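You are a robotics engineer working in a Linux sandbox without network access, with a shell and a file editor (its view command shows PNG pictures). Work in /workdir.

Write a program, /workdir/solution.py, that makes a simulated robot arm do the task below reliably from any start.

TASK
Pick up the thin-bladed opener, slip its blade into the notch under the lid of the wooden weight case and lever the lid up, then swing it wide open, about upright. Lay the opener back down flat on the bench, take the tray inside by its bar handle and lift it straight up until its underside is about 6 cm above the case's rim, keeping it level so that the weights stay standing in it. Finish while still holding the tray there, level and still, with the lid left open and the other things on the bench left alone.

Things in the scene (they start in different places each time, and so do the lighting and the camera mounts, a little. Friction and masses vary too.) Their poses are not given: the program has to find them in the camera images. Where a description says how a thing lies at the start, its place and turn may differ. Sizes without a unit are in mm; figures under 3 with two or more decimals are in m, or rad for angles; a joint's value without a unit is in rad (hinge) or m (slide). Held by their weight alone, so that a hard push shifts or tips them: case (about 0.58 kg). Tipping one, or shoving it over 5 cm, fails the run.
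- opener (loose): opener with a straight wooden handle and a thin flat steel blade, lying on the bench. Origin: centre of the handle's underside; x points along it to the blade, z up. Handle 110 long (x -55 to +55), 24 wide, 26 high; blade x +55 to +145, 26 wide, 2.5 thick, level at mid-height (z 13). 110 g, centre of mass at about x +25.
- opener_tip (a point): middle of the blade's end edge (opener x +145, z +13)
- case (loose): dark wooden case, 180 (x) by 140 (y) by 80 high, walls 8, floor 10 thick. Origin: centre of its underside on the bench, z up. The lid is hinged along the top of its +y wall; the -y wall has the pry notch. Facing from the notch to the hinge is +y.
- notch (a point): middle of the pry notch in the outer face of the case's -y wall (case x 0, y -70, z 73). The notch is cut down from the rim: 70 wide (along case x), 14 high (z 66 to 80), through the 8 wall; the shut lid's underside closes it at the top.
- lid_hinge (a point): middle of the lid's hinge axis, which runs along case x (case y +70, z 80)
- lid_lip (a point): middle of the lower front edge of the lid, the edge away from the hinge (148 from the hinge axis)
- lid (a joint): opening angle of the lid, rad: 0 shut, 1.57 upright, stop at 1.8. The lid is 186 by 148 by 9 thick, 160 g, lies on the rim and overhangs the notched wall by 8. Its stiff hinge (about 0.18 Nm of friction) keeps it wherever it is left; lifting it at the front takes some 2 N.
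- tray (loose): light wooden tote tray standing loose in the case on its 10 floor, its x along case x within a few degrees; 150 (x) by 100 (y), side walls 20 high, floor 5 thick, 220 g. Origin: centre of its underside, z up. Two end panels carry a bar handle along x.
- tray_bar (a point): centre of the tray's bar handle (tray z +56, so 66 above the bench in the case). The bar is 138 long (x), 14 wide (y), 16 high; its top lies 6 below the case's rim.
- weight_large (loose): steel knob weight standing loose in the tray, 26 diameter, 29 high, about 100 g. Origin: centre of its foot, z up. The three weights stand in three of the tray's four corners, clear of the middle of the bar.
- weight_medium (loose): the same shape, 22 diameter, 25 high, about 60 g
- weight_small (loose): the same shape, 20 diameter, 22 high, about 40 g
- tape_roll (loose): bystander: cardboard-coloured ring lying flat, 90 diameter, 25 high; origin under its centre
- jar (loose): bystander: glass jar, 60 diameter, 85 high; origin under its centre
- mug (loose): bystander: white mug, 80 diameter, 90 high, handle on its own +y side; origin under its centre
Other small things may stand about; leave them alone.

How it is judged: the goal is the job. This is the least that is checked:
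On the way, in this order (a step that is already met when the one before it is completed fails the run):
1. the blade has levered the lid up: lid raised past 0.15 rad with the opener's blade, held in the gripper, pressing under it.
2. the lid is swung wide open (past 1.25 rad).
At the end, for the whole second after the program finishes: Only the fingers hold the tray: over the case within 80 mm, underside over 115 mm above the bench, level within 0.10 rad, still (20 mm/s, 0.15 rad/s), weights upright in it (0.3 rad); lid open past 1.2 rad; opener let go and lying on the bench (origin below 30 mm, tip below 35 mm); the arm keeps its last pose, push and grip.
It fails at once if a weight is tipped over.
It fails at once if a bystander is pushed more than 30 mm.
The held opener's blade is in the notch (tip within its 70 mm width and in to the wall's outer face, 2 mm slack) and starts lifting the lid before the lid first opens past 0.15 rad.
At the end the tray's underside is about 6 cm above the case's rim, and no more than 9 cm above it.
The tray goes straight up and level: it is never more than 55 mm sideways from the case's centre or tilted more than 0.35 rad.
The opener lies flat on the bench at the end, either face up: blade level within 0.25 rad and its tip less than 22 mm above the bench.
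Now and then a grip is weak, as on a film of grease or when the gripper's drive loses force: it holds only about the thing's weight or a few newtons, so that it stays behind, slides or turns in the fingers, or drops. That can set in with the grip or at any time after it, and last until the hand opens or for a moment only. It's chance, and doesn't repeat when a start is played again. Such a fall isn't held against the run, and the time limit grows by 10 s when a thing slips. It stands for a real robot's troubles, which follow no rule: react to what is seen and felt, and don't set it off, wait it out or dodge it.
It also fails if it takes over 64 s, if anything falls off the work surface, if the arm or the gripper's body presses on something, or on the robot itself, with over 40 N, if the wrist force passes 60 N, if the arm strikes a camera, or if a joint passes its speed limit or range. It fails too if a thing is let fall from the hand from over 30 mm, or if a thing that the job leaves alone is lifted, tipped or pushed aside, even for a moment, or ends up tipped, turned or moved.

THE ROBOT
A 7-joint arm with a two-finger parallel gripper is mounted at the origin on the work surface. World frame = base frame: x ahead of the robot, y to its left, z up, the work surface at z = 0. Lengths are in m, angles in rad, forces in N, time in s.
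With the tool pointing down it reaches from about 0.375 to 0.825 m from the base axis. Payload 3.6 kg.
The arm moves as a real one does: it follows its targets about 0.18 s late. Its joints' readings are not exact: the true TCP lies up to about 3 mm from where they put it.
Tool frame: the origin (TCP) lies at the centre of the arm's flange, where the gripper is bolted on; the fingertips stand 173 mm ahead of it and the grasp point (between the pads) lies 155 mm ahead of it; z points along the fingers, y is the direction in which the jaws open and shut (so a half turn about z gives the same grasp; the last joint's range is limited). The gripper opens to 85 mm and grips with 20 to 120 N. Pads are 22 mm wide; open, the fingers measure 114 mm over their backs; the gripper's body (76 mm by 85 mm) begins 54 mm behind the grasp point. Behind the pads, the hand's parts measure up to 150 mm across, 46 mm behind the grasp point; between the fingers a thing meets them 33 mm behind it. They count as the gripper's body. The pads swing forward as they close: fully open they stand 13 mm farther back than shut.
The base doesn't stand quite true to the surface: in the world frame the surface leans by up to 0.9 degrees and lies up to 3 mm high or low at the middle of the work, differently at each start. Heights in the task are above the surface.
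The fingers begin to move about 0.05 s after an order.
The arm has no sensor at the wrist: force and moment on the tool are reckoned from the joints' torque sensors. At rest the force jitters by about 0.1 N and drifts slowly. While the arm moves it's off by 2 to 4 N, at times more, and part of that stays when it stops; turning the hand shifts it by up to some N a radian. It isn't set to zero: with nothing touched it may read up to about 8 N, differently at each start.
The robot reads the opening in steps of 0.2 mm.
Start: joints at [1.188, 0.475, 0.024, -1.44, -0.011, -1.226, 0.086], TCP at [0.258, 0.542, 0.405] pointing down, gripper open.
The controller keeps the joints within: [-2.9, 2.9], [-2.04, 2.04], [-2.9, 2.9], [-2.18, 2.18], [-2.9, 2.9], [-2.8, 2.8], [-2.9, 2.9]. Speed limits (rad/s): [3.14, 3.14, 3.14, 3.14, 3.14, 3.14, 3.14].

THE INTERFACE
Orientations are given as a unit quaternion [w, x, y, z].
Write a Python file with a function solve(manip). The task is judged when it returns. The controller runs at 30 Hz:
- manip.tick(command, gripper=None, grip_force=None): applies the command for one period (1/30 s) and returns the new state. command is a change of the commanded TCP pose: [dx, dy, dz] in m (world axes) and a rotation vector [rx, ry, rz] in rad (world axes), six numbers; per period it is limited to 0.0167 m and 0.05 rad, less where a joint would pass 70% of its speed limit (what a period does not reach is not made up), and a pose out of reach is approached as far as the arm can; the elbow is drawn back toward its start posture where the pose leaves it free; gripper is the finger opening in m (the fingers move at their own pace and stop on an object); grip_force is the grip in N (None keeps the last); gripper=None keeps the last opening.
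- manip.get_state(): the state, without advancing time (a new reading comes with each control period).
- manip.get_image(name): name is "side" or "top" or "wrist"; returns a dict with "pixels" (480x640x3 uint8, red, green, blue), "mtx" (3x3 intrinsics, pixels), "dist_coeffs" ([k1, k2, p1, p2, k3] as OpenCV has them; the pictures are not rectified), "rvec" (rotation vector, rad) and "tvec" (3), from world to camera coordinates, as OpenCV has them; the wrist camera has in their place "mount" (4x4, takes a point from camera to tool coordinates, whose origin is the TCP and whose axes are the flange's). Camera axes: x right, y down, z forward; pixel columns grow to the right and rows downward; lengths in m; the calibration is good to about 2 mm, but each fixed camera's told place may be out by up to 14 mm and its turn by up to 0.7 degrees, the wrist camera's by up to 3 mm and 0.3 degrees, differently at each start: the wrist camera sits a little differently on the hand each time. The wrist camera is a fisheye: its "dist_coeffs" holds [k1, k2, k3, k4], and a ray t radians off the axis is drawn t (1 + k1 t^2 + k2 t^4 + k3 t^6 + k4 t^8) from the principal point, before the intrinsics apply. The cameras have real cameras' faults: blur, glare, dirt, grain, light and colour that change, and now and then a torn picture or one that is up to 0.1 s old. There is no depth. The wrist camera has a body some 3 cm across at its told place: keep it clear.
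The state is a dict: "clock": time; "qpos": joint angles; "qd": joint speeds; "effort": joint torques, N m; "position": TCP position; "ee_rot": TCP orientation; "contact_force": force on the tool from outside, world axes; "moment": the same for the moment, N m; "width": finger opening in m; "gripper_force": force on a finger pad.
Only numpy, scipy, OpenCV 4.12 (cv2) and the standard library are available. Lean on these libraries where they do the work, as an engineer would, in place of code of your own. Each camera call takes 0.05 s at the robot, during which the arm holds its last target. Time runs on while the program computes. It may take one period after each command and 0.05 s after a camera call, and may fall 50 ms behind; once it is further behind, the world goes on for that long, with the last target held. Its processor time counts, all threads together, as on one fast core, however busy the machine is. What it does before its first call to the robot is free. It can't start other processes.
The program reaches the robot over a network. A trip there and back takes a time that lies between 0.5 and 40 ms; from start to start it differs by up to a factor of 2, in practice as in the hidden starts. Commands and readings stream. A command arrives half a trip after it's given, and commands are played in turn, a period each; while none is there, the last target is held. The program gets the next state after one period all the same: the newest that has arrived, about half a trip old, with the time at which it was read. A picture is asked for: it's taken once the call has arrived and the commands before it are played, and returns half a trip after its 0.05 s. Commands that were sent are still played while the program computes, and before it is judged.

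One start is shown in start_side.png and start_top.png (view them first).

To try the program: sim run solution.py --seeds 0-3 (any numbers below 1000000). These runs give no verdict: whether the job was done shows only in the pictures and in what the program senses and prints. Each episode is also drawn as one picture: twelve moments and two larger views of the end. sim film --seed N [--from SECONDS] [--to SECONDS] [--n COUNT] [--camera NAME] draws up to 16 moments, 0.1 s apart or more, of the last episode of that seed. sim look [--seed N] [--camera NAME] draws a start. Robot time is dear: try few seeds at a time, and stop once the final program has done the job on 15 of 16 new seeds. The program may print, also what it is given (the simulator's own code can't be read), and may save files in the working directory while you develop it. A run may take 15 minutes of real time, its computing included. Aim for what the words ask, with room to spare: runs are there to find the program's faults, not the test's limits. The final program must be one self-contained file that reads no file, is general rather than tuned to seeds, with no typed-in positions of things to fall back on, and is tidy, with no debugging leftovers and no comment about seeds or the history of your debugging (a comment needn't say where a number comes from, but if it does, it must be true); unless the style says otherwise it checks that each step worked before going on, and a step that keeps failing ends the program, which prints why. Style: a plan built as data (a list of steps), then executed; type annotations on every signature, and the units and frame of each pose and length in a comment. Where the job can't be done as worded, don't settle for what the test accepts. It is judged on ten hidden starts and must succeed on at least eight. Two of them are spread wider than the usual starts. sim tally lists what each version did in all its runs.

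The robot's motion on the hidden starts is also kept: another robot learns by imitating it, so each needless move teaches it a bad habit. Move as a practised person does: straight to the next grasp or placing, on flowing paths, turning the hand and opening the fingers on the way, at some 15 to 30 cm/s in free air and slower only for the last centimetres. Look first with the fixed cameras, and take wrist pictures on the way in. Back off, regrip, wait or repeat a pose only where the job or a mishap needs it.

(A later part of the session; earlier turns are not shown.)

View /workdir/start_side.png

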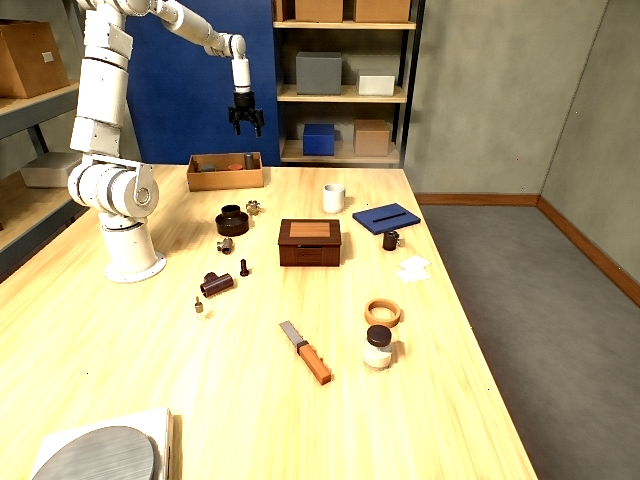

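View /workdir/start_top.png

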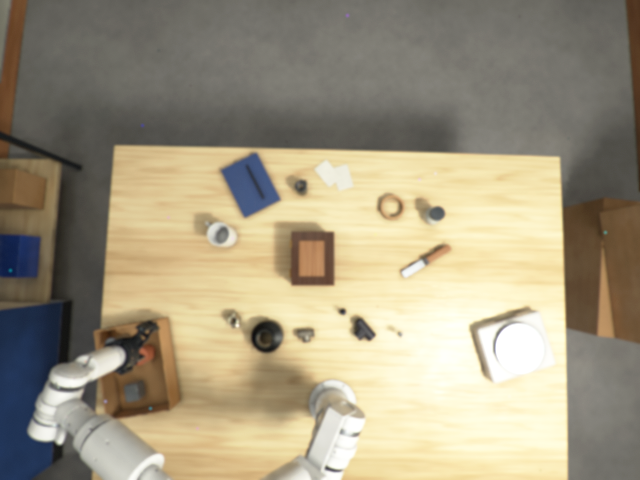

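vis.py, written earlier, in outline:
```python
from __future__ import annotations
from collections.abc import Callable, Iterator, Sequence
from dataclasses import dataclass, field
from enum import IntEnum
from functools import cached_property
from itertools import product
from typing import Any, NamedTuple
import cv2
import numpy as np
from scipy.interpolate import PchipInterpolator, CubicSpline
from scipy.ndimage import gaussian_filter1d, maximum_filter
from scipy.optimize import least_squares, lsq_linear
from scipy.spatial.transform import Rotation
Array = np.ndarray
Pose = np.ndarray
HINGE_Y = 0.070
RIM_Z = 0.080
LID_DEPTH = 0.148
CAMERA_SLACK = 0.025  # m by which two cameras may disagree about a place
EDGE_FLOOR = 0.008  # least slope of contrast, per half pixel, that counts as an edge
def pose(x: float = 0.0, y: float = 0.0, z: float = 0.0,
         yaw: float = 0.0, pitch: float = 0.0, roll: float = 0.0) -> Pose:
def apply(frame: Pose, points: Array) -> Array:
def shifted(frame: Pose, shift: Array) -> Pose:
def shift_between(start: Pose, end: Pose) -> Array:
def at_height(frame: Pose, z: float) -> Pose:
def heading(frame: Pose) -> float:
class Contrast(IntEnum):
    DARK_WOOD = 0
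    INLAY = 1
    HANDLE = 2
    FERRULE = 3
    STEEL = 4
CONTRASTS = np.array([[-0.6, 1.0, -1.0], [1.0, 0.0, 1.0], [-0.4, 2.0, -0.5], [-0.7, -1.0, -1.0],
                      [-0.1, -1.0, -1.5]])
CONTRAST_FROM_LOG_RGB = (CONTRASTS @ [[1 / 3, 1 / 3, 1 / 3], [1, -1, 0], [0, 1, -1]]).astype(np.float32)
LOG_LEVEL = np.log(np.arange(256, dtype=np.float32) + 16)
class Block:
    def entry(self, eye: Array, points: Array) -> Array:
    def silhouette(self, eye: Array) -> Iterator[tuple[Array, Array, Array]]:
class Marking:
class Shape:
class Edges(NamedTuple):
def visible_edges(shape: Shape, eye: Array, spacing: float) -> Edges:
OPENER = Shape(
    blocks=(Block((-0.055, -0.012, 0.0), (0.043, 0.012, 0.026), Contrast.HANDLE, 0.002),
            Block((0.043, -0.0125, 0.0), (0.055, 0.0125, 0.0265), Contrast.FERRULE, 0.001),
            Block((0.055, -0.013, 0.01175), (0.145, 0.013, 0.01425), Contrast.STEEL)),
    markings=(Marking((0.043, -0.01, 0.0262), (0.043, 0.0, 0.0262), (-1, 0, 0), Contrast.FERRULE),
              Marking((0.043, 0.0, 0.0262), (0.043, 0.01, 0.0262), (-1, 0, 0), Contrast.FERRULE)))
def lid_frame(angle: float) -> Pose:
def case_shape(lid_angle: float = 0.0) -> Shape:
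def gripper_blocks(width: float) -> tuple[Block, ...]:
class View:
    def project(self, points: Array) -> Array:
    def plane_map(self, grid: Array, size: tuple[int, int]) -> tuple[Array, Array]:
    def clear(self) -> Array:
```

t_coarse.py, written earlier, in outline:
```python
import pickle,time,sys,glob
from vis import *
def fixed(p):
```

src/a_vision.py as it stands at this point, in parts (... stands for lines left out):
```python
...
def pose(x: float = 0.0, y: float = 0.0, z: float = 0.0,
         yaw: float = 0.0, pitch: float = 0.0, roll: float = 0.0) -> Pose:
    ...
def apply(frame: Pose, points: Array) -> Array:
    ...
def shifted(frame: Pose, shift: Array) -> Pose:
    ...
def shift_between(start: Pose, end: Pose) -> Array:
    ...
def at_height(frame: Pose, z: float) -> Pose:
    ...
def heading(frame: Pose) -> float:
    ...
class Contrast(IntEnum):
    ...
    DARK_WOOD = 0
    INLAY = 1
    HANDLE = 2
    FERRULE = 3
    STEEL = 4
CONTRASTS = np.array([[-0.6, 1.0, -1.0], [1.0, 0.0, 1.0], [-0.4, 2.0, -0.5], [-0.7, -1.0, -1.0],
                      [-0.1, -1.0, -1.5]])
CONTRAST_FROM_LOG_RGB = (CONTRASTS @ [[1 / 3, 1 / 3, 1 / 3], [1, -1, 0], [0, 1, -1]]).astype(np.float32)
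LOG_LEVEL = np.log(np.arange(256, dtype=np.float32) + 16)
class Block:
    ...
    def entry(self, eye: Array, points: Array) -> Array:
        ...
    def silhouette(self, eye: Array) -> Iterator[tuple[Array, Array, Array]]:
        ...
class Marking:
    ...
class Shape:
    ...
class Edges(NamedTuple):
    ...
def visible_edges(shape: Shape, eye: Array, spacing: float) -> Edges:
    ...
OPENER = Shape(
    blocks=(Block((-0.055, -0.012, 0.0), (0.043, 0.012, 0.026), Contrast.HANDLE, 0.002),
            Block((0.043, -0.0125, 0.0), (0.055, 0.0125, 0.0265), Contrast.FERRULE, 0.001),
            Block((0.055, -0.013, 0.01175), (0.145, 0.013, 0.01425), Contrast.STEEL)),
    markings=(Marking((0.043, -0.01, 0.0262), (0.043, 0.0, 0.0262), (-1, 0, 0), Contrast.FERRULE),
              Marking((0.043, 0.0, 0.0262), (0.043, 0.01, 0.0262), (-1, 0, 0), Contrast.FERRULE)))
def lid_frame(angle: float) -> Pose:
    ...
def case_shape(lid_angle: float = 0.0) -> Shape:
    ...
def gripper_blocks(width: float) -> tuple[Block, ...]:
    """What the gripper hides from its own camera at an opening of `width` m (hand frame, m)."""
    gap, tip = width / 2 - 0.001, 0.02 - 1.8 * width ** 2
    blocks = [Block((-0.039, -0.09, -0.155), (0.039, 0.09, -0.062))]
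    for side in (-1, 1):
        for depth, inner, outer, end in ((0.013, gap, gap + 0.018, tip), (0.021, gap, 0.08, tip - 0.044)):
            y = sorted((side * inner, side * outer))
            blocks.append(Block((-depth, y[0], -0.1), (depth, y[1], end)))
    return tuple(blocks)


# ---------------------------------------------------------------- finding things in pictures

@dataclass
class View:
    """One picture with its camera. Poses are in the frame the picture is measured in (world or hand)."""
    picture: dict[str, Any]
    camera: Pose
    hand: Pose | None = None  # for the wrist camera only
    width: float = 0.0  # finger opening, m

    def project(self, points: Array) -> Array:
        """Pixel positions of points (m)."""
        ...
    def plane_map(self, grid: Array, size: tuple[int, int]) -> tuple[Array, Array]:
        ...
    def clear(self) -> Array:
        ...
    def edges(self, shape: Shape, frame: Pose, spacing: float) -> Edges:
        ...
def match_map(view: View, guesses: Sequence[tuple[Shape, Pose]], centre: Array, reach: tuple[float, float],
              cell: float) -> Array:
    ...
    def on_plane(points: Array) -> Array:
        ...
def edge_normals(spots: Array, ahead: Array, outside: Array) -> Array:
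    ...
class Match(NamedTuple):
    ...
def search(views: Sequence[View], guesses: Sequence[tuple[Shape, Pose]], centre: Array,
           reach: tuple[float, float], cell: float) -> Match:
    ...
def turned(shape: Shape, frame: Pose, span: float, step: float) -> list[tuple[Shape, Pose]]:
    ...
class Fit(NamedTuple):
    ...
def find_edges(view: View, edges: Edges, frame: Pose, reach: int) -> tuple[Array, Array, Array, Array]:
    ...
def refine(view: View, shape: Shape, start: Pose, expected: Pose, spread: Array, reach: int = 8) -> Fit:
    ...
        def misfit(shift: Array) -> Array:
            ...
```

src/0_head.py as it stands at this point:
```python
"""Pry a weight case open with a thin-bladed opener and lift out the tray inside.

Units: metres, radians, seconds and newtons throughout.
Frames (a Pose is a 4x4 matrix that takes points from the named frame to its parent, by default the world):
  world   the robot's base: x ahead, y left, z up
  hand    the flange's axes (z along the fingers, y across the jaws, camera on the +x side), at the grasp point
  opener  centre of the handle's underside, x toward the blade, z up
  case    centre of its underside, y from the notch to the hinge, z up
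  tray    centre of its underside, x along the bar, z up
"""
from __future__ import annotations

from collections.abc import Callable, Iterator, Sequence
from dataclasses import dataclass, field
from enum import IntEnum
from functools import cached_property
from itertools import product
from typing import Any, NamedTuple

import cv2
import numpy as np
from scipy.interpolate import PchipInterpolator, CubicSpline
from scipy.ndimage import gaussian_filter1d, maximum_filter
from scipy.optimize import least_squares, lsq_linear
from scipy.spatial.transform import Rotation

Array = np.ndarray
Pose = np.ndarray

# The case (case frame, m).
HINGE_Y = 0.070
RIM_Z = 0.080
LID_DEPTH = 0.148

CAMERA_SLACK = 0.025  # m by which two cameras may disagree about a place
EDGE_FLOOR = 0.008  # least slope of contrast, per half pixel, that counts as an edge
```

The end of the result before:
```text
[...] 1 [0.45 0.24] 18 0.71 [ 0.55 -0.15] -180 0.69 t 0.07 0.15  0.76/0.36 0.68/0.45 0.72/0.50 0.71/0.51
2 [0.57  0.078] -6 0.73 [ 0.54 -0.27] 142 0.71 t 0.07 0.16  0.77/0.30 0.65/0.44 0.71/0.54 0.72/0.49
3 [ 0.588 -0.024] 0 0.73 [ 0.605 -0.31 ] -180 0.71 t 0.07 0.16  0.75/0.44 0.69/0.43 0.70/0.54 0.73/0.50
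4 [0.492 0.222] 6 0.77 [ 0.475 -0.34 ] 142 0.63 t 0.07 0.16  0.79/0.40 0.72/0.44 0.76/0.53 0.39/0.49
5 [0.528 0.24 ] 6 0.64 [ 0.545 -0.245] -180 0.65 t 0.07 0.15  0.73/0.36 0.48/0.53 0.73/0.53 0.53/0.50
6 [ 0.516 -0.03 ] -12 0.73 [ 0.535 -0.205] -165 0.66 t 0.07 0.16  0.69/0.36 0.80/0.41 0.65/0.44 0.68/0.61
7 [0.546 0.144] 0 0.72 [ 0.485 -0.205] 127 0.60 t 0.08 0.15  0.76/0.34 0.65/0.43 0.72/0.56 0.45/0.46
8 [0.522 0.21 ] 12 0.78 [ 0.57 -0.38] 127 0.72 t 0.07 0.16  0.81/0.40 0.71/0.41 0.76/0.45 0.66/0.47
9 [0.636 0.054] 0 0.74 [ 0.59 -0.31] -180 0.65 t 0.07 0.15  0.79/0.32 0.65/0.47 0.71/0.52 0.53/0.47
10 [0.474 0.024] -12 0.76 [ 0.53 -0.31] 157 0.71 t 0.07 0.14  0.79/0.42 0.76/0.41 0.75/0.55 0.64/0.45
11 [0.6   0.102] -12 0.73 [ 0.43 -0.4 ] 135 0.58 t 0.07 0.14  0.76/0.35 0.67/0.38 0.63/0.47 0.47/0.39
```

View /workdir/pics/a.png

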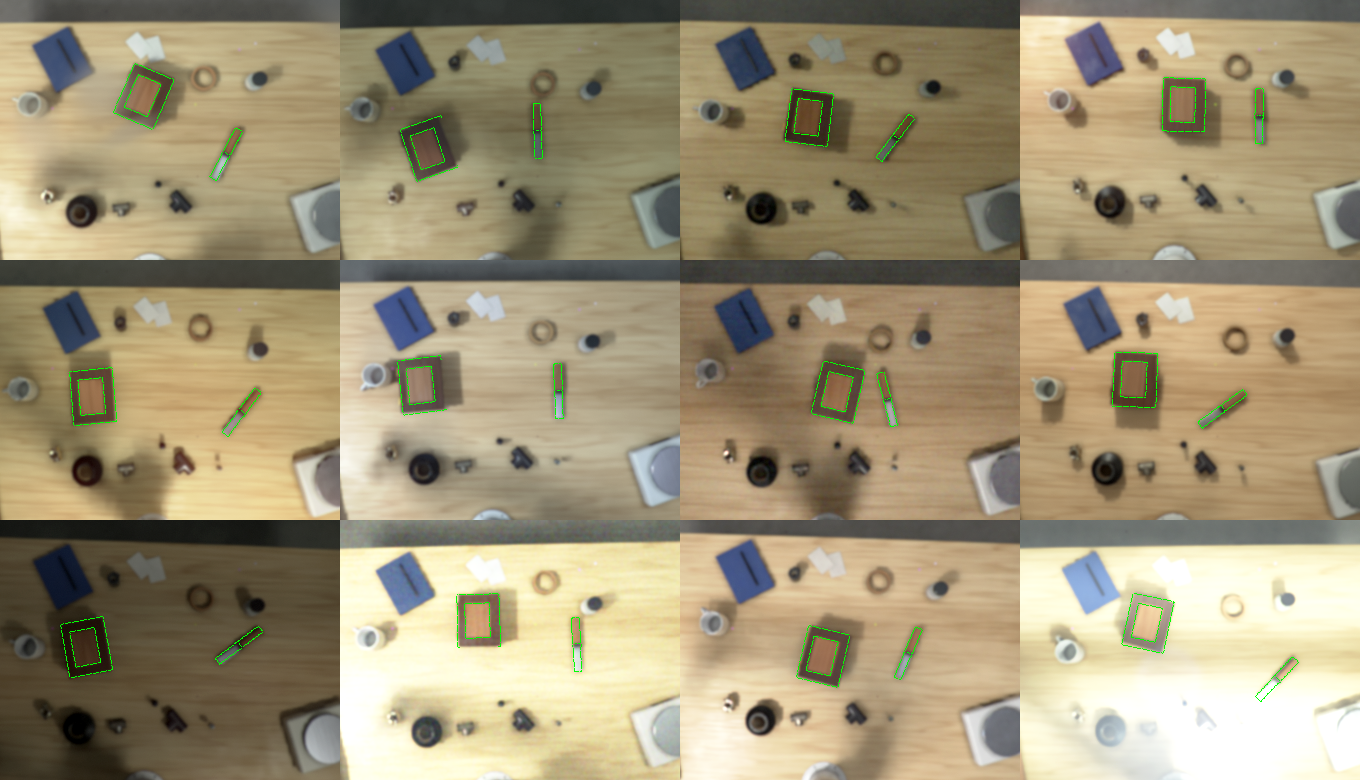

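```bash
cd /workdir; cat > t_wrist.py <<'E'
import pickle,time
from vis import *
from t_coarse import draw
np.set_printoptions(precision=2,suppress=True,linewidth=200)
cv2.setNumThreads(1)
log,pics,top,side=pickle.load(open('/workdir/data/p1.pkl','rb'))
S=[s for p,s in log]+[p[3] for p in pics]; S.sort(key=lambda s:s['clock'])
tt=np.array([s['clock'] for s in S])
def hand(t):
    T=np.eye(4);q=[np.interp(t,tt,[s['ee_rot'][k] for s in S]) for k in range(4)]
    T[:3,:3]=Rotation.from_quat(q,scalar_first=True).as_matrix();T[:3,3]=[np.interp(t,tt,[s['position'][k] for s in S]) for k in range(3)]
    return T@pose(0,0,.155)
out=[]
for k,(tag,i,a,b,im) in enumerate(pics):
    t=b['clock']-.05; H=hand(t); v=View(im,H@pose(0,0,-.155)@im['mount'],H,.05); vel=(hand(t+.01)-hand(t-.01))[:3,3]/.02
    img=im['pixels'][:,:,::-1].copy(); img[v.clear==0]+=np.uint8([40,0,0])
    for name,shape,T0,z in(('case',case_shape(),pose(.588,-.024,0),.089),('op',OPENER,pose(.605,-.31,0,np.pi),.02)):
        if name=='case' and not 3<=k<=12: continue
        if name=='op' and k<8: continue
        t0=time.process_time()
        m=search([v],turned(shape,T0,.14,.035),np.r_[T0[:2,3],z],(.04,.04),.0025); t1=time.process_time()
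        f=refine(v,shape,m.frame,m.frame,np.array([.05,.05,.05,.01,.01,.3])); t2=time.process_time()
        print(k,name,'%.2f'%m.score,f.frame[:3,3]*1e3,np.degrees(Rotation.from_matrix(f.frame[:3,:3]).as_euler('ZYX')),'%.2f %d'%f[1:],vel,'t %.3f %.3f'%(t1-t0,t2-t1))
        draw(v,shape,f.frame,img)
    out.append(img)
cv2.imwrite('pics/a.png',np.vstack([np.hstack([out[3],out[5],out[9]]),np.hstack(out[-3:])]))
E
OPENBLAS_NUM_THREADS=1 python3 t_wrist.py
```

View /workdir/pics/a.png

```text
3 case 0.00 [548. -64.   0.] [-8.02  0.    0.  ] 0.00 0 [-0.01 -0.12  0.  ] t 0.011 0.004
4 case 0.00 [548. -64.   0.] [-8.02  0.    0.  ] 0.00 0 [ 0.   -0.19  0.  ] t 0.010 0.005
5 case 0.00 [548. -64.   0.] [-8.02  0.    0.  ] 0.00 0 [ 0.   -0.25  0.  ] t 0.010 0.005
6 case 0.00 [548. -64.   0.] [-8.02  0.    0.  ] 0.00 0 [-0.01 -0.26  0.  ] t 0.010 0.005
7 case 0.00 [548. -64.   0.] [-8.02  0.    0.  ] 0.00 0 [-0.   -0.23  0.  ] t 0.012 0.004
8 case 0.00 [548. -64.   0.] [-8.02  0.    0.  ] 0.00 0 [ 0.01 -0.18 -0.  ] t 0.011 0.004
8 op 0.00 [ 565. -350.    0.] [171.98   0.     0.  ] 0.00 0 [ 0.01 -0.18 -0.  ] t 0.008 0.003
9 case 0.00 [548. -64.   0.] [-8.02  0.    0.  ] 0.00 0 [ 0.01 -0.08 -0.  ] t 0.010 0.005
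9 op 0.00 [ 565. -350.    0.] [171.98   0.     0.  ] 0.00 0 [ 0.01 -0.08 -0.  ] t 0.008 0.003
10 case 0.00 [548. -64.   0.] [-8.02  0.    0.  ] 0.00 0 [ 0.01 -0.04 -0.  ] t 0.010 0.005
10 op 0.00 [ 565. -350.    0.] [171.98   0.     0.  ] 0.00 0 [ 0.01 -0.04 -0.  ] t 0.009 0.002
11 case 0.00 [548. -64.   0.] [-8.02  0.    0.  ] 0.00 0 [ 0. -0. -0.] t 0.010 0.005
11 op 0.00 [ 565. -350.    0.] [171.98   0.     0.  ] 0.00 0 [ 0. -0. -0.] t 0.008 0.002
12 case 0.00 [548. -64.   0.] [-8.02  0.    0.  ] 0.00 0 [-0. -0.  0.] t 0.009 0.004
12 op 0.00 [ 565. -350.    0.] [171.98   0.     0.  ] 0.00 0 [-0. -0.  0.] t 0.007 0.002
13 op 0.00 [ 565. -350.    0.] [171.98   0.     0.  ] 0.00 0 [-0.01 -0.02 -0.  ] t 0.009 0.003
14 op 0.00 [ 565. -350.    0.] [171.98   0.     0.  ] 0.00 0 [ 0.    0.01 -0.  ] t 0.010 0.002
```

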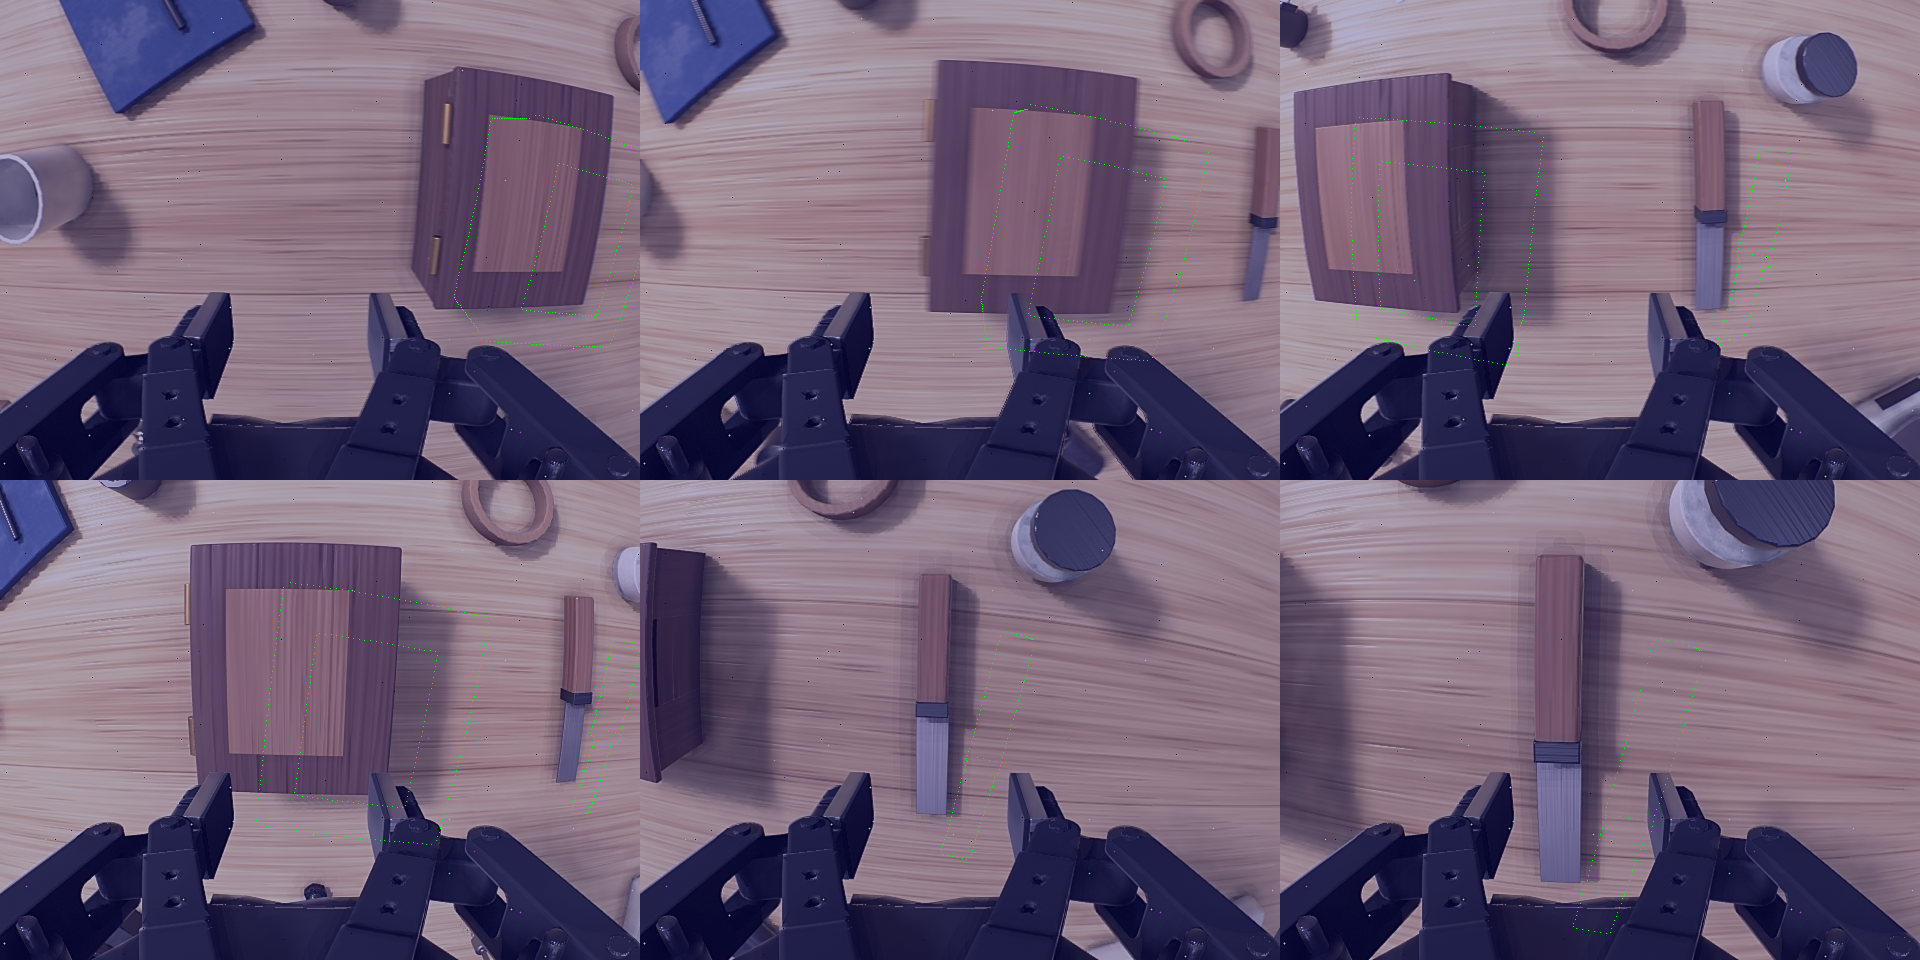

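```bash
cd /workdir; python3 - <<'E'
import re
s=open('src/a_vision.py').read()
s=s.replace("Block((-0.039, -0.09, -0.155), (0.039, 0.09, -0.062))","Block((-0.039, -0.05, -0.08), (0.021, 0.05, -0.064))")
s=s.replace("Block((-depth, y[0], -0.1), (depth, y[1], end))","Block((-depth, y[0], -0.08), (depth, y[1], end))")
open('src/a_vision.py','w').write(s)
E
cat src/0_head.py src/a_vision.py > vis.py;OPENBLAS_NUM_THREADS=1 python3 t_wrist.py
```

View /workdir/pics/a.png

```text
3 case 0.59 [586.73  -9.26  -5.6 ] [-1.44 -1.05  1.16] 1.00 258 [-0.01 -0.12  0.  ] t 0.011 0.023
4 case 0.57 [586.71  -9.52  -5.27] [-1.72 -1.07  0.99] 1.00 257 [ 0.   -0.19  0.  ] t 0.009 0.019
5 case 0.65 [586.94  -5.91  -5.51] [-1.7  -1.41  2.84] 0.84 288 [ 0.   -0.25  0.  ] t 0.009 0.022
6 case 0.65 [586.3  -22.32  -3.89] [-1.49 -0.6   0.03] 0.94 242 [-0.01 -0.26  0.  ] t 0.008 0.018
7 case 0.67 [587.5  -17.69  -2.73] [-1.79 -1.4  -0.18] 0.99 249 [-0.   -0.23  0.  ] t 0.008 0.017
8 case 0.54 [586.2   -1.65 -12.36] [-1.42 -0.23  4.35] 0.68 243 [ 0.01 -0.18 -0.  ] t 0.009 0.025
8 op 0.68 [ 605.83 -301.14   -7.26] [-176.76    0.01   -0.17] 0.99 115 [ 0.01 -0.18 -0.  ] t 0.008 0.014
9 case 0.54 [585.69 -12.76   3.23] [-1.75 -0.98 -1.63] 0.88 247 [ 0.01 -0.08 -0.  ] t 0.009 0.021
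9 op 0.57 [ 604.76 -295.37   -7.46] [-176.48   -0.03   -1.04] 1.00 108 [ 0.01 -0.08 -0.  ] t 0.008 0.015
10 case 0.49 [586.71  -7.01  -1.57] [-1.48 -1.22 -0.11] 0.96 220 [ 0.01 -0.04 -0.  ] t 0.009 0.021
10 op 0.54 [ 604.69 -294.87   -8.32] [-176.21   -0.07   -1.66] 1.00 100 [ 0.01 -0.04 -0.  ] t 0.008 0.018
11 case 0.49 [586.57  -6.92  -1.48] [-1.42 -1.16 -0.1 ] 0.99 204 [ 0. -0. -0.] t 0.009 0.019
11 op 0.55 [ 604.62 -294.63   -8.8 ] [-176.09   -0.06   -1.97] 0.99 99 [ 0. -0. -0.] t 0.008 0.014
12 case 0.66 [586.73  -8.53  -3.46] [-1.47 -1.41 -0.25] 0.99 241 [-0. -0.  0.] t 0.008 0.019
12 op 0.71 [ 604.22 -298.33  -11.87] [-176.71   -0.11   -0.04] 1.00 118 [-0. -0.  0.] t 0.008 0.016
13 op 0.65 [ 604.37 -293.91   -6.27] [-175.77   -0.07   -2.1 ] 0.96 135 [-0.01 -0.02 -0.  ] t 0.008 0.015
14 op 0.54 [ 603.43 -295.28   -6.97] [-175.46   -3.08   -0.04] 0.93 105 [ 0.    0.01 -0.  ] t 0.009 0.018
```

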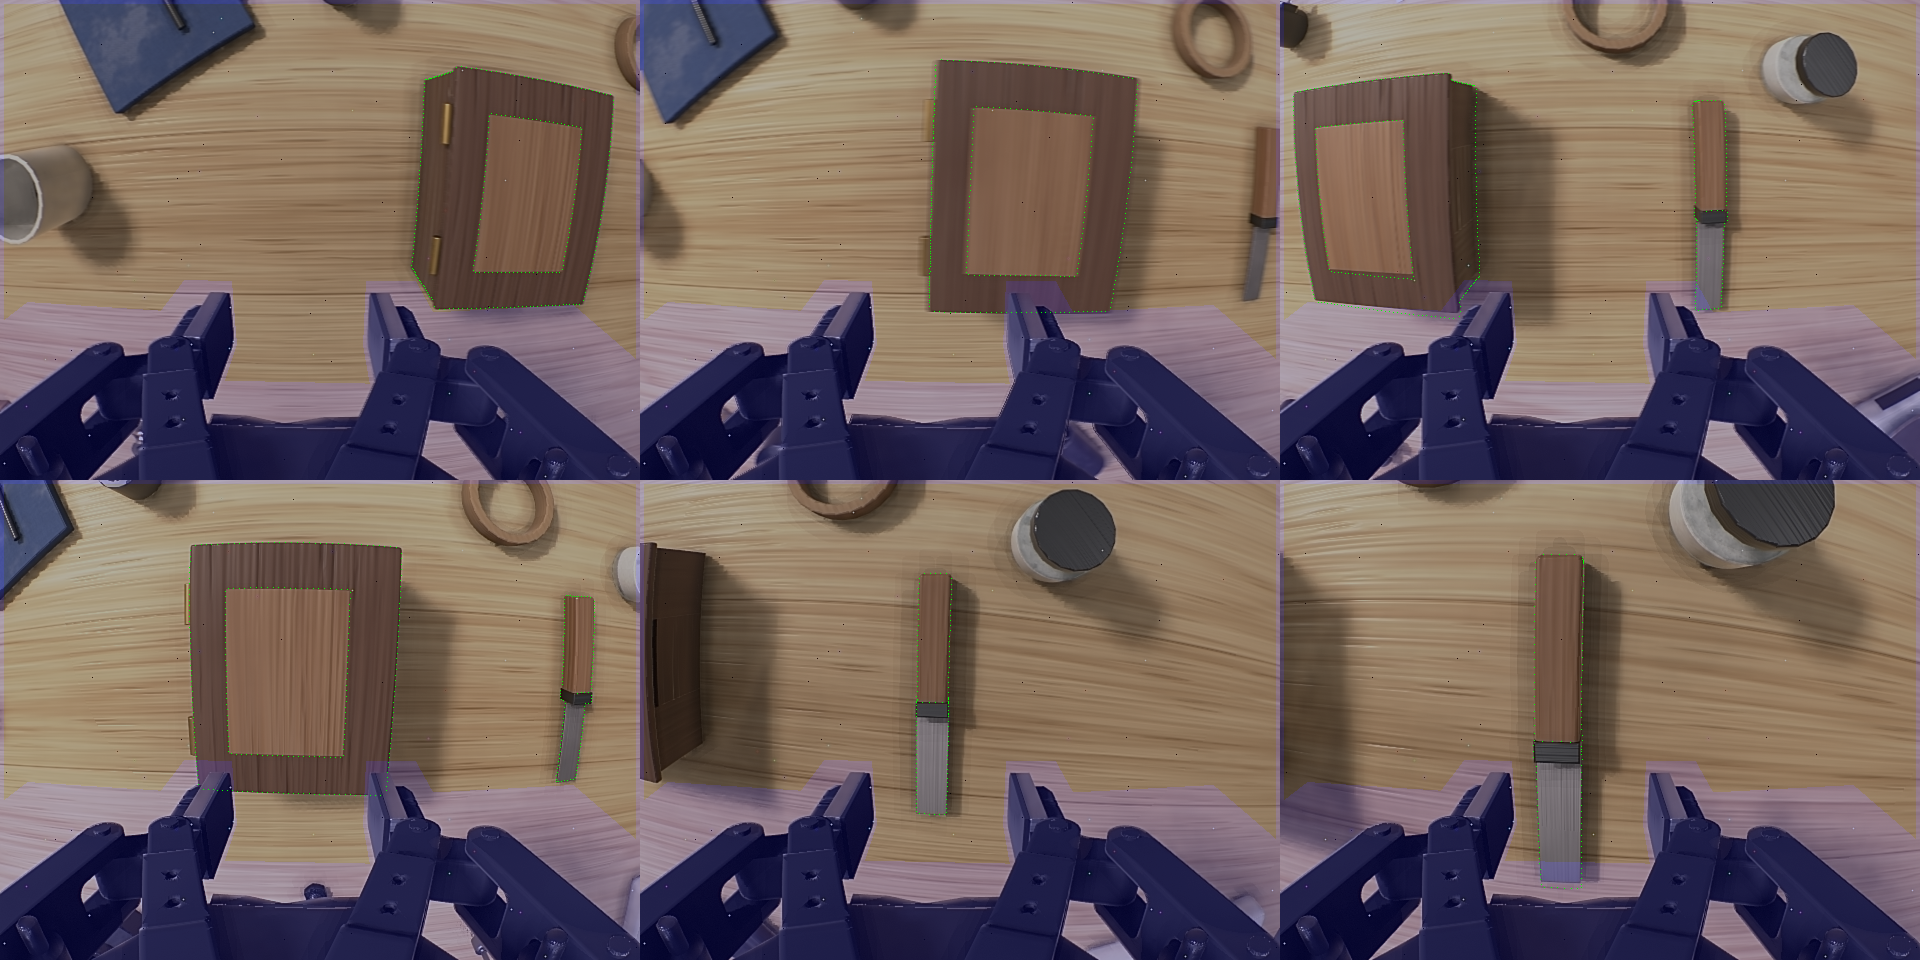

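```bash
cd /workdir; cat > ba.py <<'E'
import pickle,time,sys
from vis import *
np.set_printoptions(precision=2,suppress=True,linewidth=200)
log,pics,top,side=pickle.load(open('/workdir/data/p1.pkl','rb'))
S=[s for p,s in log]+[p[3] for p in pics]; S.sort(key=lambda s:s['clock'])
tt=np.array([s['clock'] for s in S]);Q=np.array([np.r_[s['position'],s['ee_rot']] for s in S])
def hand(t):
    T=np.eye(4);q=[np.interp(t,tt,Q[:,k]) for k in range(7)]
    T[:3,:3]=Rotation.from_quat(q[3:],scalar_first=True).as_matrix();T[:3,3]=q[:3]
    return T@pose(0,0,.155)
obs=[]
for k,(tag,i,a,b,im) in enumerate(pics):
    t=b['clock']-.05; H=hand(t); v=View(im,H@pose(0,0,-.155)@im['mount'],H,.05)
    for j,shape,T0,z in((0,case_shape(),pose(.588,-.01,0),.089),(1,OPENER,pose(.605,-.3,0,np.pi),.02)):
        if j==0 and not 3<=k<=12: continue
        if j==1 and k<7: continue
        m=search([v],turned(shape,T0,.14,.035),np.r_[T0[:2,3],z],(.04,.04),.0025)
        f=refine(v,shape,m.frame,m.frame,np.array([.05,.05,.05,.01,.01,.3]))
        e=v.edges(shape,f.frame,.004); found,n,st,iv=find_edges(v,e,f.frame,4); u=iv&(st>.008)
        P,o,c=e.points[u],e.outward[u],e.contrast[u]; ax=np.abs(e.along[u,0])>.5; ay=np.abs(e.along[u,1])>.5
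        if j==0: cls=np.where(c==1,np.where(ay,0,np.where(o[:,1]<0,1,2)),np.where(P[:,2]>.079,np.where(ay,3,4),5))
        else: cls=np.where(c==2,np.where(ax,6,7),np.where(c==3,np.where(ax,8,9),np.where(ax,10,11)))
        obs.append((k,j,t,im,P,o,cls,found[u],n[u]))
names='inl_x inl_front inl_back lid_x lid_y body h_side h_end f_side f_start b_side b_tip'.split()
def res(x,free):
    tilt=x[0:2];T=[shifted(pose(*x[2:6]),np.r_[0,0,0,tilt,0]),shifted(pose(*x[6:10]),np.r_[0,0,0,tilt,0])]
    r=[]
    for k,j,t,im,P,o,cls,found,n in obs:
        K=im['mtx'].copy();K[0,0]*=1+x[16];K[1,1]*=1+x[16];K[:2,2]+=x[17:19]
        im2=dict(im,mtx=K,dist_coeffs=im['dist_coeffs']+[x[19],0,0,0])
        W=apply(T[j],P+o*x[21:33][cls,None]);uv=[]
        for dt in(-.5,.5):
            H=hand(t-x[33+k]+dt*x[20]);uv.append(View(im2,H@pose(0,0,-.155)@shifted(im['mount'],x[10:16]),H).project(W))
        w=found[:,1:]/480;r.append(np.sum((uv[0]*(1-w)+uv[1]*w-found)*n,1))
    return np.r_[np.concatenate(r),(x-x0)/free*.5]
x0=np.r_[0,0,.587,-.008,-.004,-.025,.604,-.295,-.007,3.21,np.zeros(23+len(pics))]
for fs in(1e-5,.01):
  free=np.r_[.02,.02,np.ones(8),[.002]*3,[.004]*3,fs,fs*200,fs*200,fs,.05,[.003]*12,[.05]*len(pics)]
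  r=least_squares(res,x0,args=(free,),loss='soft_l1',f_scale=.5,x_scale=np.minimum(free,.01),max_nfev=25);x=r.x
  print('rms',np.median(abs(r.fun)),'tilt',np.degrees(x[:2]),'case',x[2:6]*1e3,'op',x[6:10]*1e3,'\nmount',x[10:16]*1e3,'f%',x[16]*100,x[17:19],'k1',x[19],'roll',x[20]);print(dict(zip(names,(x[21:33]*1e3).round(2).tolist())));print('delay ms',x[33:]*1e3)
  i=0
  for ob in obs: n=len(ob[4]);print('(%d,%d %.2f)'%(ob[0],ob[1],np.median(abs(r.fun[i:i+n]))),end='');i+=n
  print()
E
OPENBLAS_NUM_THREADS=1 python3 ba.py
```

```text
rms 0.21848925718422993 tilt [ 0.19 -0.76] case [586.79  -9.62  -1.52 -25.14] op [ 605.81 -296.4    -4.03 3212.3 ] 
mount [ 1.15 -1.46  0.08 -9.52 -2.48  0.03] f% -0.0001045344145586289 [-0. -0.] k1 -1.0718117209631396e-06 roll 0.0150650499671
{'inl_x': -1.13, 'inl_front': -0.82, 'inl_back': 0.04, 'lid_x': -0.54, 'lid_y': -0.82, 'body': 0.08, 'h_side': -0.2, 'h_end': -1.09, 'f_side': 0.09, 'f_start': -0.13, 'b_side': 0.22, 'b_tip': 0.55}
delay ms [  0.     0.    -0.    10.8    7.56   0.99  67.94  46.6   37.22   3.03  -1.95 -32.66  25.74 -16.39  92.56]
(3,0 0.19)(4,0 0.17)(5,0 0.53)(6,0 0.15)(7,0 0.14)(7,1 0.25)(8,0 0.19)(8,1 0.26)(9,0 0.21)(9,1 0.27)(10,0 0.20)(10,1 0.24)(11,0 0.15)(11,1 0.27)(12,0 0.28)(12,1 0.28)(13,1 0.20)(14,1 0.34)
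rms 0.19762389551170995 tilt [ 0.22 -0.66] case [587.46 -11.57   1.73 -25.17] op [ 606.91 -298.37    0.01 3212.42] 
mount [ 1.29  0.52  0.1  -9.61 -3.17 -0.07] f% -1.01900863208749 [-0.   -0.01] k1 0.0034504775914402236 roll 0.014461594727555462
{'inl_x': -1.19, 'inl_front': -0.79, 'inl_back': 0.05, 'lid_x': -0.63, 'lid_y': -0.83, 'body': 0.04, 'h_side': -0.25, 'h_end': -1.35, 'f_side': 0.04, 'f_start': -0.1, 'b_side': 0.19, 'b_tip': 0.3}
delay ms [  0.    -0.     0.    11.48   7.59   0.96  68.03  46.83  37.19   2.24  -4.   -52.67  39.54 -18.81  58.11]
(3,0 0.15)(4,0 0.14)(5,0 0.55)(6,0 0.12)(7,0 0.13)(7,1 0.21)(8,0 0.18)(8,1 0.28)(9,0 0.16)(9,1 0.27)(10,0 0.16)(10,1 0.23)(11,0 0.11)(11,1 0.27)(12,0 0.34)(12,1 0.32)(13,1 0.19)(14,1 0.40)
```

```bash
cd /workdir; cat > src/b_arm.py <<'E'
# ---------------------------------------------------------------- moving the arm

class Mishap(Exception):
    """A step did not work; the message says what was seen or felt."""


@dataclass(frozen=True)
class Stroke:
    """One smooth movement. Strokes that overlap in time add up, which rounds the corners between them."""
    path: Callable[[float], Array]  # share of the way -> shift (m, rad, world) from where it began
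    start: float  # s of motion time
    cruise: float  # s from its start until it begins to brake
    ramp: float  # s to speed up, and to brake

    def share(self, time: float) -> float:
        """Share of the way covered at `time` (s)."""
        def covered(elapsed: float) -> float:
            u = max(elapsed / self.ramp, 0.0)
            return u ** 3 - u ** 4 / 2 if u < 1 else u - 0.5
        elapsed = time - self.start
        return (covered(elapsed) - covered(elapsed - self.cruise)) * self.ramp / self.cruise


class Arm:
    """Streams hand poses (world) to the controller and remembers where the hand has been."""

    def __init__(self, manip: Any) -> None:
        self.manip = manip
        self.track: list[tuple[float, Pose]] = []  # clock (s), measured hand
        self.forces: deque[Array] = deque(maxlen=6)  # N, world
        self._read(manip.get_state())
        self.sent = [(self.clock, self.hand)]  # clock (s), commanded hand
        self.origin = self.goal = self.hand  # commanded hand before and after the running strokes
        self.strokes: list[Stroke] = []
        self.time = 0.0  # s of motion time: it stands still while a picture is taken
        self.droop = np.zeros(6)  # shift from the commanded hand to where it settles (m, rad, world)
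        self.unloaded = self.force  # N, world
        self.opening: float | None = None  # m
        self.grip_force: float | None = None  # N
        self.watch: Callable[[], None] | None = None  # called each period; raises Mishap

    def _read(self, state: dict[str, Any]) -> None:
        flange = pose(*state["position"])
        flange[:3, :3] = Rotation.from_quat(state["ee_rot"], scalar_first=True).as_matrix()
        self.hand, self.clock = flange @ HAND_ON_FLANGE, float(state["clock"])
        self.width, self.pad_force = float(state["width"]), float(state["gripper_force"])
        self.track.append((self.clock, self.hand))
        self.forces.append(np.array(state["contact_force"]))

    @property
    def force(self) -> Array:
        """Force on the hand, averaged over the last few periods (N, world)."""
        return np.mean(self.forces, axis=0)

    def _planned(self, time: float) -> Pose:
        frame = self.origin
        for stroke in self.strokes:
            frame = shifted(frame, stroke.path(stroke.share(time)))
        return frame

    def tick(self) -> None:
        """Advance the strokes by one period."""
        self.time += PERIOD
        to_flange = np.linalg.inv(HAND_ON_FLANGE)
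        before = self.sent[-1][1] @ to_flange
        step = shift_between(before, self._planned(self.time) @ to_flange)
        step /= max(1.0, np.linalg.norm(step[:3]) / 0.016, np.linalg.norm(step[3:]) / 0.048)
        self.sent.append((self.clock, shifted(before, step) @ HAND_ON_FLANGE))
        self._read(self.manip.tick(step, gripper=self.opening, grip_force=self.grip_force))
        if self.time_left() <= 0:
            self.origin, self.strokes = self.goal, []
        # The droop shows on each axis while the hand is nearly still along it.
        early, due, late = (pose_at(self.sent, self.clock - LAG + dt) for dt in (-0.1, 0.0, 0.1))
        stillness = 1 / (1 + (shift_between(early, late) / np.repeat([0.004, 0.015], 3)) ** 2)
        self.droop += 0.15 * stillness * (shift_between(due, self.hand) - self.droop)
        if np.linalg.norm(self.forces[-1] - self.unloaded) > FORCE_LIMIT:
            raise Mishap("the hand ran into something")
        if self.watch:
            self.watch()

    def move(self, *waypoints: Pose, speed: float, ramp: float = 0.5) -> None:
        """Start a stroke through hand poses (world), from where the running strokes will end.

        `speed` is in m/s and `ramp` in s; turning is held to TURN_RATE."""
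        shifts = np.array([np.zeros(6)] + [shift_between(self.goal, shifted(w, -self.droop)) for w in waypoints])
        legs = np.diff(shifts, axis=0)
        times = np.maximum(np.linalg.norm(legs[:, :3], axis=1) / speed, np.linalg.norm(legs[:, 3:], axis=1) / TURN_RATE)
        knots = np.r_[0.0, np.cumsum(times + 0.01)]
        self.strokes.append(Stroke(PchipInterpolator(knots / knots[-1], shifts), self.time, knots[-1], ramp))
        self.goal = shifted(self.goal, shifts[-1])

    def time_left(self) -> float:
        """Seconds until the running strokes have been sent in full."""
        return max((s.start + s.cruise + s.ramp - self.time for s in self.strokes), default=0.0)

    def run_until(self, reached: Callable[[], bool]) -> None:
        """Go on until the condition holds or the strokes run out."""
        while self.strokes and not reached():
            self.tick()

    def flow(self) -> None:
        """Go on until the strokes are braking, so that the next one blends in."""
        self.run_until(lambda: all(self.time >= s.start + s.cruise for s in self.strokes))

    def finish(self, after: float = LAG) -> None:
        """Send the strokes in full, then hold for `after` s while the arm catches up."""
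        self.run_until(lambda: False)
        for _ in range(round(after / PERIOD)):
            self.tick()

    def halt(self) -> None:
        """Drop the strokes and come to rest where the hand is now."""
        self.watch = None
        self.origin = self.goal = self.sent[-1][1]
        self.strokes = []
        self.move(self.hand, speed=0.3, ramp=0.15)

    def grip(self, opening: float, force: float | None = None) -> None:
        """Order a finger opening (m) and grip (N); they go out with the next period."""
        self.opening, self.grip_force = opening, force

    def fixed_view(self, name: str) -> View:
        """A picture from a fixed camera, measured in the world."""
        picture = self.manip.get_image(name)
        self._read(self.manip.get_state())
        return View(picture, np.linalg.inv(shifted(np.eye(4), np.r_[picture["tvec"], picture["rvec"]])))

    def wrist_view(self) -> View:
        """A picture from the wrist camera, measured in the world."""
        picture = self.manip.get_image("wrist")
        self._read(self.manip.get_state())
        on_hand = np.linalg.inv(HAND_ON_FLANGE) @ picture["mount"]
        earlier, hand = (pose_at(self.track, self.clock - PICTURE_AGE + dt) for dt in (-0.04, 0.0))
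        camera = hand @ on_hand
        return View(picture, camera, hand, self.width, shift_between(earlier @ on_hand, camera) / 0.04)


def pose_at(track: Sequence[tuple[float, Pose]], clock: float) -> Pose:
    """The pose at `clock` (s), interpolated in a list of (clock, pose)."""
    index = bisect(track, clock, key=lambda entry: entry[0])
    if index in (0, len(track)):
        return track[min(index, len(track) - 1)][1]
    (start, before), (end, after) = track[index - 1:index + 1]
    return shifted(before, shift_between(before, after) * (clock - start) / (end - start))


E
python3 - <<'E'
s=open('src/0_head.py').read()
s=s.replace("from collections.abc","from bisect import bisect\nfrom collections import deque\nfrom collections.abc")
s=s.replace("CAMERA_SLACK =","""# The robot.
PERIOD = 1 / 30  # s
LAG = 0.21  # s from a command to the reading that shows it
PICTURE_AGE = 0.05  # s from a fresh picture to the reading that comes with it
HAND_ON_FLANGE = np.array([[1, 0, 0, 0], [0, 1, 0, 0], [0, 0, 1, 0.155], [0, 0, 0, 1.0]])  # m
TURN_RATE = 1.1  # rad/s
FORCE_LIMIT = 25.0  # N

CAMERA_SLACK =""")
open('src/0_head.py','w').write(s)
s=open('src/a_vision.py').read()
s=s.replace("""finger opening, m

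    def project""","""finger opening, m
    drift: Array = field(default_factory=lambda: np.zeros(6))  # the camera's velocity (m/s, rad/s)

    def project""")
open('src/a_vision.py','w').write(s)
E
cat > src/rec.py <<'E'

import pickle as _pk, time as _tm, traceback as _tb
class _Rec:
    def __init__(s,m): s.m=m; s.states=[]; s.pics=[]; s.notes=[]
    def tick(s,c,gripper=None,grip_force=None):
        st=s.m.tick(c,gripper=gripper,grip_force=grip_force); s.states.append(dict(st,cmd=np.array(c),grip=gripper)); return st
    def get_state(s):
        st=s.m.get_state(); s.states.append(dict(st)); return st
    def get_image(s,n):
        im=s.m.get_image(n); s.pics.append((n,s.m.get_state()['clock'],im)); return im
_solve=solve
def solve(manip):
    global REC
    REC=_Rec(manip)
    try: _solve(REC)
    except Exception: print(_tb.format_exc())
    name='data/r_%d.pkl'%(_tm.time_ns()%10**12)
    print('SAVED',name)
    _pk.dump((REC.states,REC.pics,REC.notes),open(name,'wb'))
E
cat > run.sh <<'E'
#!/bin/bash
# usage: run.sh prog seeds tag
sim run $1 --seeds $2 | tee out.txt
python3 - "$3" <<'P'
import re,os,sys
seed=None
for l in open('out.txt'):
    m=re.match(r'seed (\d+):',l)
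    if m: seed=m[1]
    m=re.search(r'SAVED (\S+)',l)
    if m and os.path.exists(m[1]): os.rename(m[1],'data/%s_%s.pkl'%(sys.argv[1],seed))
P
E
chmod +x run.sh
cat > src/cal.py <<'E'
def solve(manip):
    arm=Arm(manip); vs=[arm.fixed_view('top'),arm.fixed_view('side')]
    cs=case_shape(); cs=Shape((cs.blocks[0],Block(cs.blocks[1].low,cs.blocks[1].high)),cs.markings)
    case=search(vs,turned(cs,pose(.6,0,0),np.pi/2,np.pi/30),np.array([.6,0,.089]),(.27,.5),.006).frame
    op=search(vs,turned(OPENER,pose(.6,0,0),np.pi,np.pi/24),np.array([.6,0,.02]),(.27,.55),.005).frame
    REC.notes.append((case,op)); arm.grip(.05)
    def at(T,x,y,z,yaw): return pose(T[0,3]+x,T[1,3]+y,z,yaw,0,np.pi)
    def still(T):
        arm.move(T,speed=.3); arm.finish(.45); arm.wrist_view(); print(np.round(shift_between(T,arm.hand)*1e3,1))
    still(at(case,-.03,0,.36,.8)); still(at(case,-.04,0,.25,.0)); still(at(case,-.04,0,.15,.0));still(at(case,-.06,.1,.25,.0));still(at(case,.04,.04,.25,1.57))
    arm.move(at(case,.04,-.22,.25,1.57),speed=.25)
    for d in (.0,-.05): arm.run_until(lambda:arm.hand[1,3]<case[1,3]+d); arm.wrist_view()
    arm.flow()
    G=op@pose(.025,0,0,np.pi,0,np.pi)
    for z in(.25,.14,.06): still(at_height(G,z))
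E
cat src/0_head.py src/a_vision.py src/b_arm.py src/cal.py src/rec.py > cal.py; ./run.sh cal.py 20-22 cal
```

```text
seed 20: ran (18.47 s, 0.24 s of it while the program computed)
  peaks (forces smoothed over 0.04 s; joint_speed as a share of its limit): {'wrist_N': 1.87, 'joint_speed': 0.36}
  printed:
    [ 1.   1.5  1.3  0.2 -5.1  1.3]
    [ 0.5 -0.1 -1.  -6.   3.4  1.2]
    [-0.4 -0.1 -0.8 -0.6  1.6 -1.2]
    [ 0.7 -1.8 -0.9 -0.8  1.3 -3.4]
    [-0.1  2.2  1.   8.4 -1.1  1.1]
    [-0.  -1.7 -0.3 -8.8  2.  -1.4]
    [-0.5 -0.4 -0.1 -0.4  0.6 -1.6]
    [-0.2  0.1 -1.1  0.8  1.4  0.1]
    SAVED data/r_599306834771.pkl
seed 21: ran (18.52 s, 0.24 s of it while the program computed)
  peaks (forces smoothed over 0.04 s; joint_speed as a share of its limit): {'wrist_N': 1.75, 'joint_speed': 0.36}
  printed:
    [ 4.1  0.5  1.1  2.7 -2.7 -4.8]
    [ 1.3 -0.1 -0.7 -5.  -0.6  0.2]
    [ 0.2 -1.5 -1.1 -0.9  1.8 -3.7]
    [-0.4  0.3 -0.9 -0.9  1.   1.1]
    [-1.4  3.1  1.1  5.9  3.5  3.3]
    [ 1.1 -2.3 -0.5 -8.2 -2.9 -1.7]
    [ 0.2 -0.2 -0.7 -0.8  1.2 -0.8]
    [-0.2  0.1 -1.   0.2  1.5  0.1]
    SAVED data/r_598817853801.pkl
seed 22: ran (18.26 s, 0.24 s of it while the program computed)
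  peaks (forces smoothed over 0.04 s; joint_speed as a share of its limit): {'wrist_N': 1.8, 'joint_speed': 0.36}
  printed:
    [ 5.3 -0.4  3.3  2.9 -7.  -4.9]
    [ 1.2 -0.7 -0.7 -8.2  2.   1.2]
    [-0.1 -0.  -1.2 -0.6  1.4 -1.4]
    [-0.3  0.2 -0.9 -0.8  1.3  0.9]
    [-0.6  3.7  1.  11.7  2.8  2.3]
    [  0.   -2.6   0.7 -10.5  -4.2  -2.3]
    [-0.1 -0.1  0.1 -0.9 -0.8 -0.6]
    [-0.1  0.1 -0.8  0.5  1.1 -0.2]
    SAVED data/r_598478823291.pkl
seed 20 drawn, picture: /workdir/pics/film_16_20.png
seed 21 drawn, picture: /workdir/pics/film_16_21.png
seed 22 drawn, picture: /workdir/pics/film_16_22.png
3 run
```

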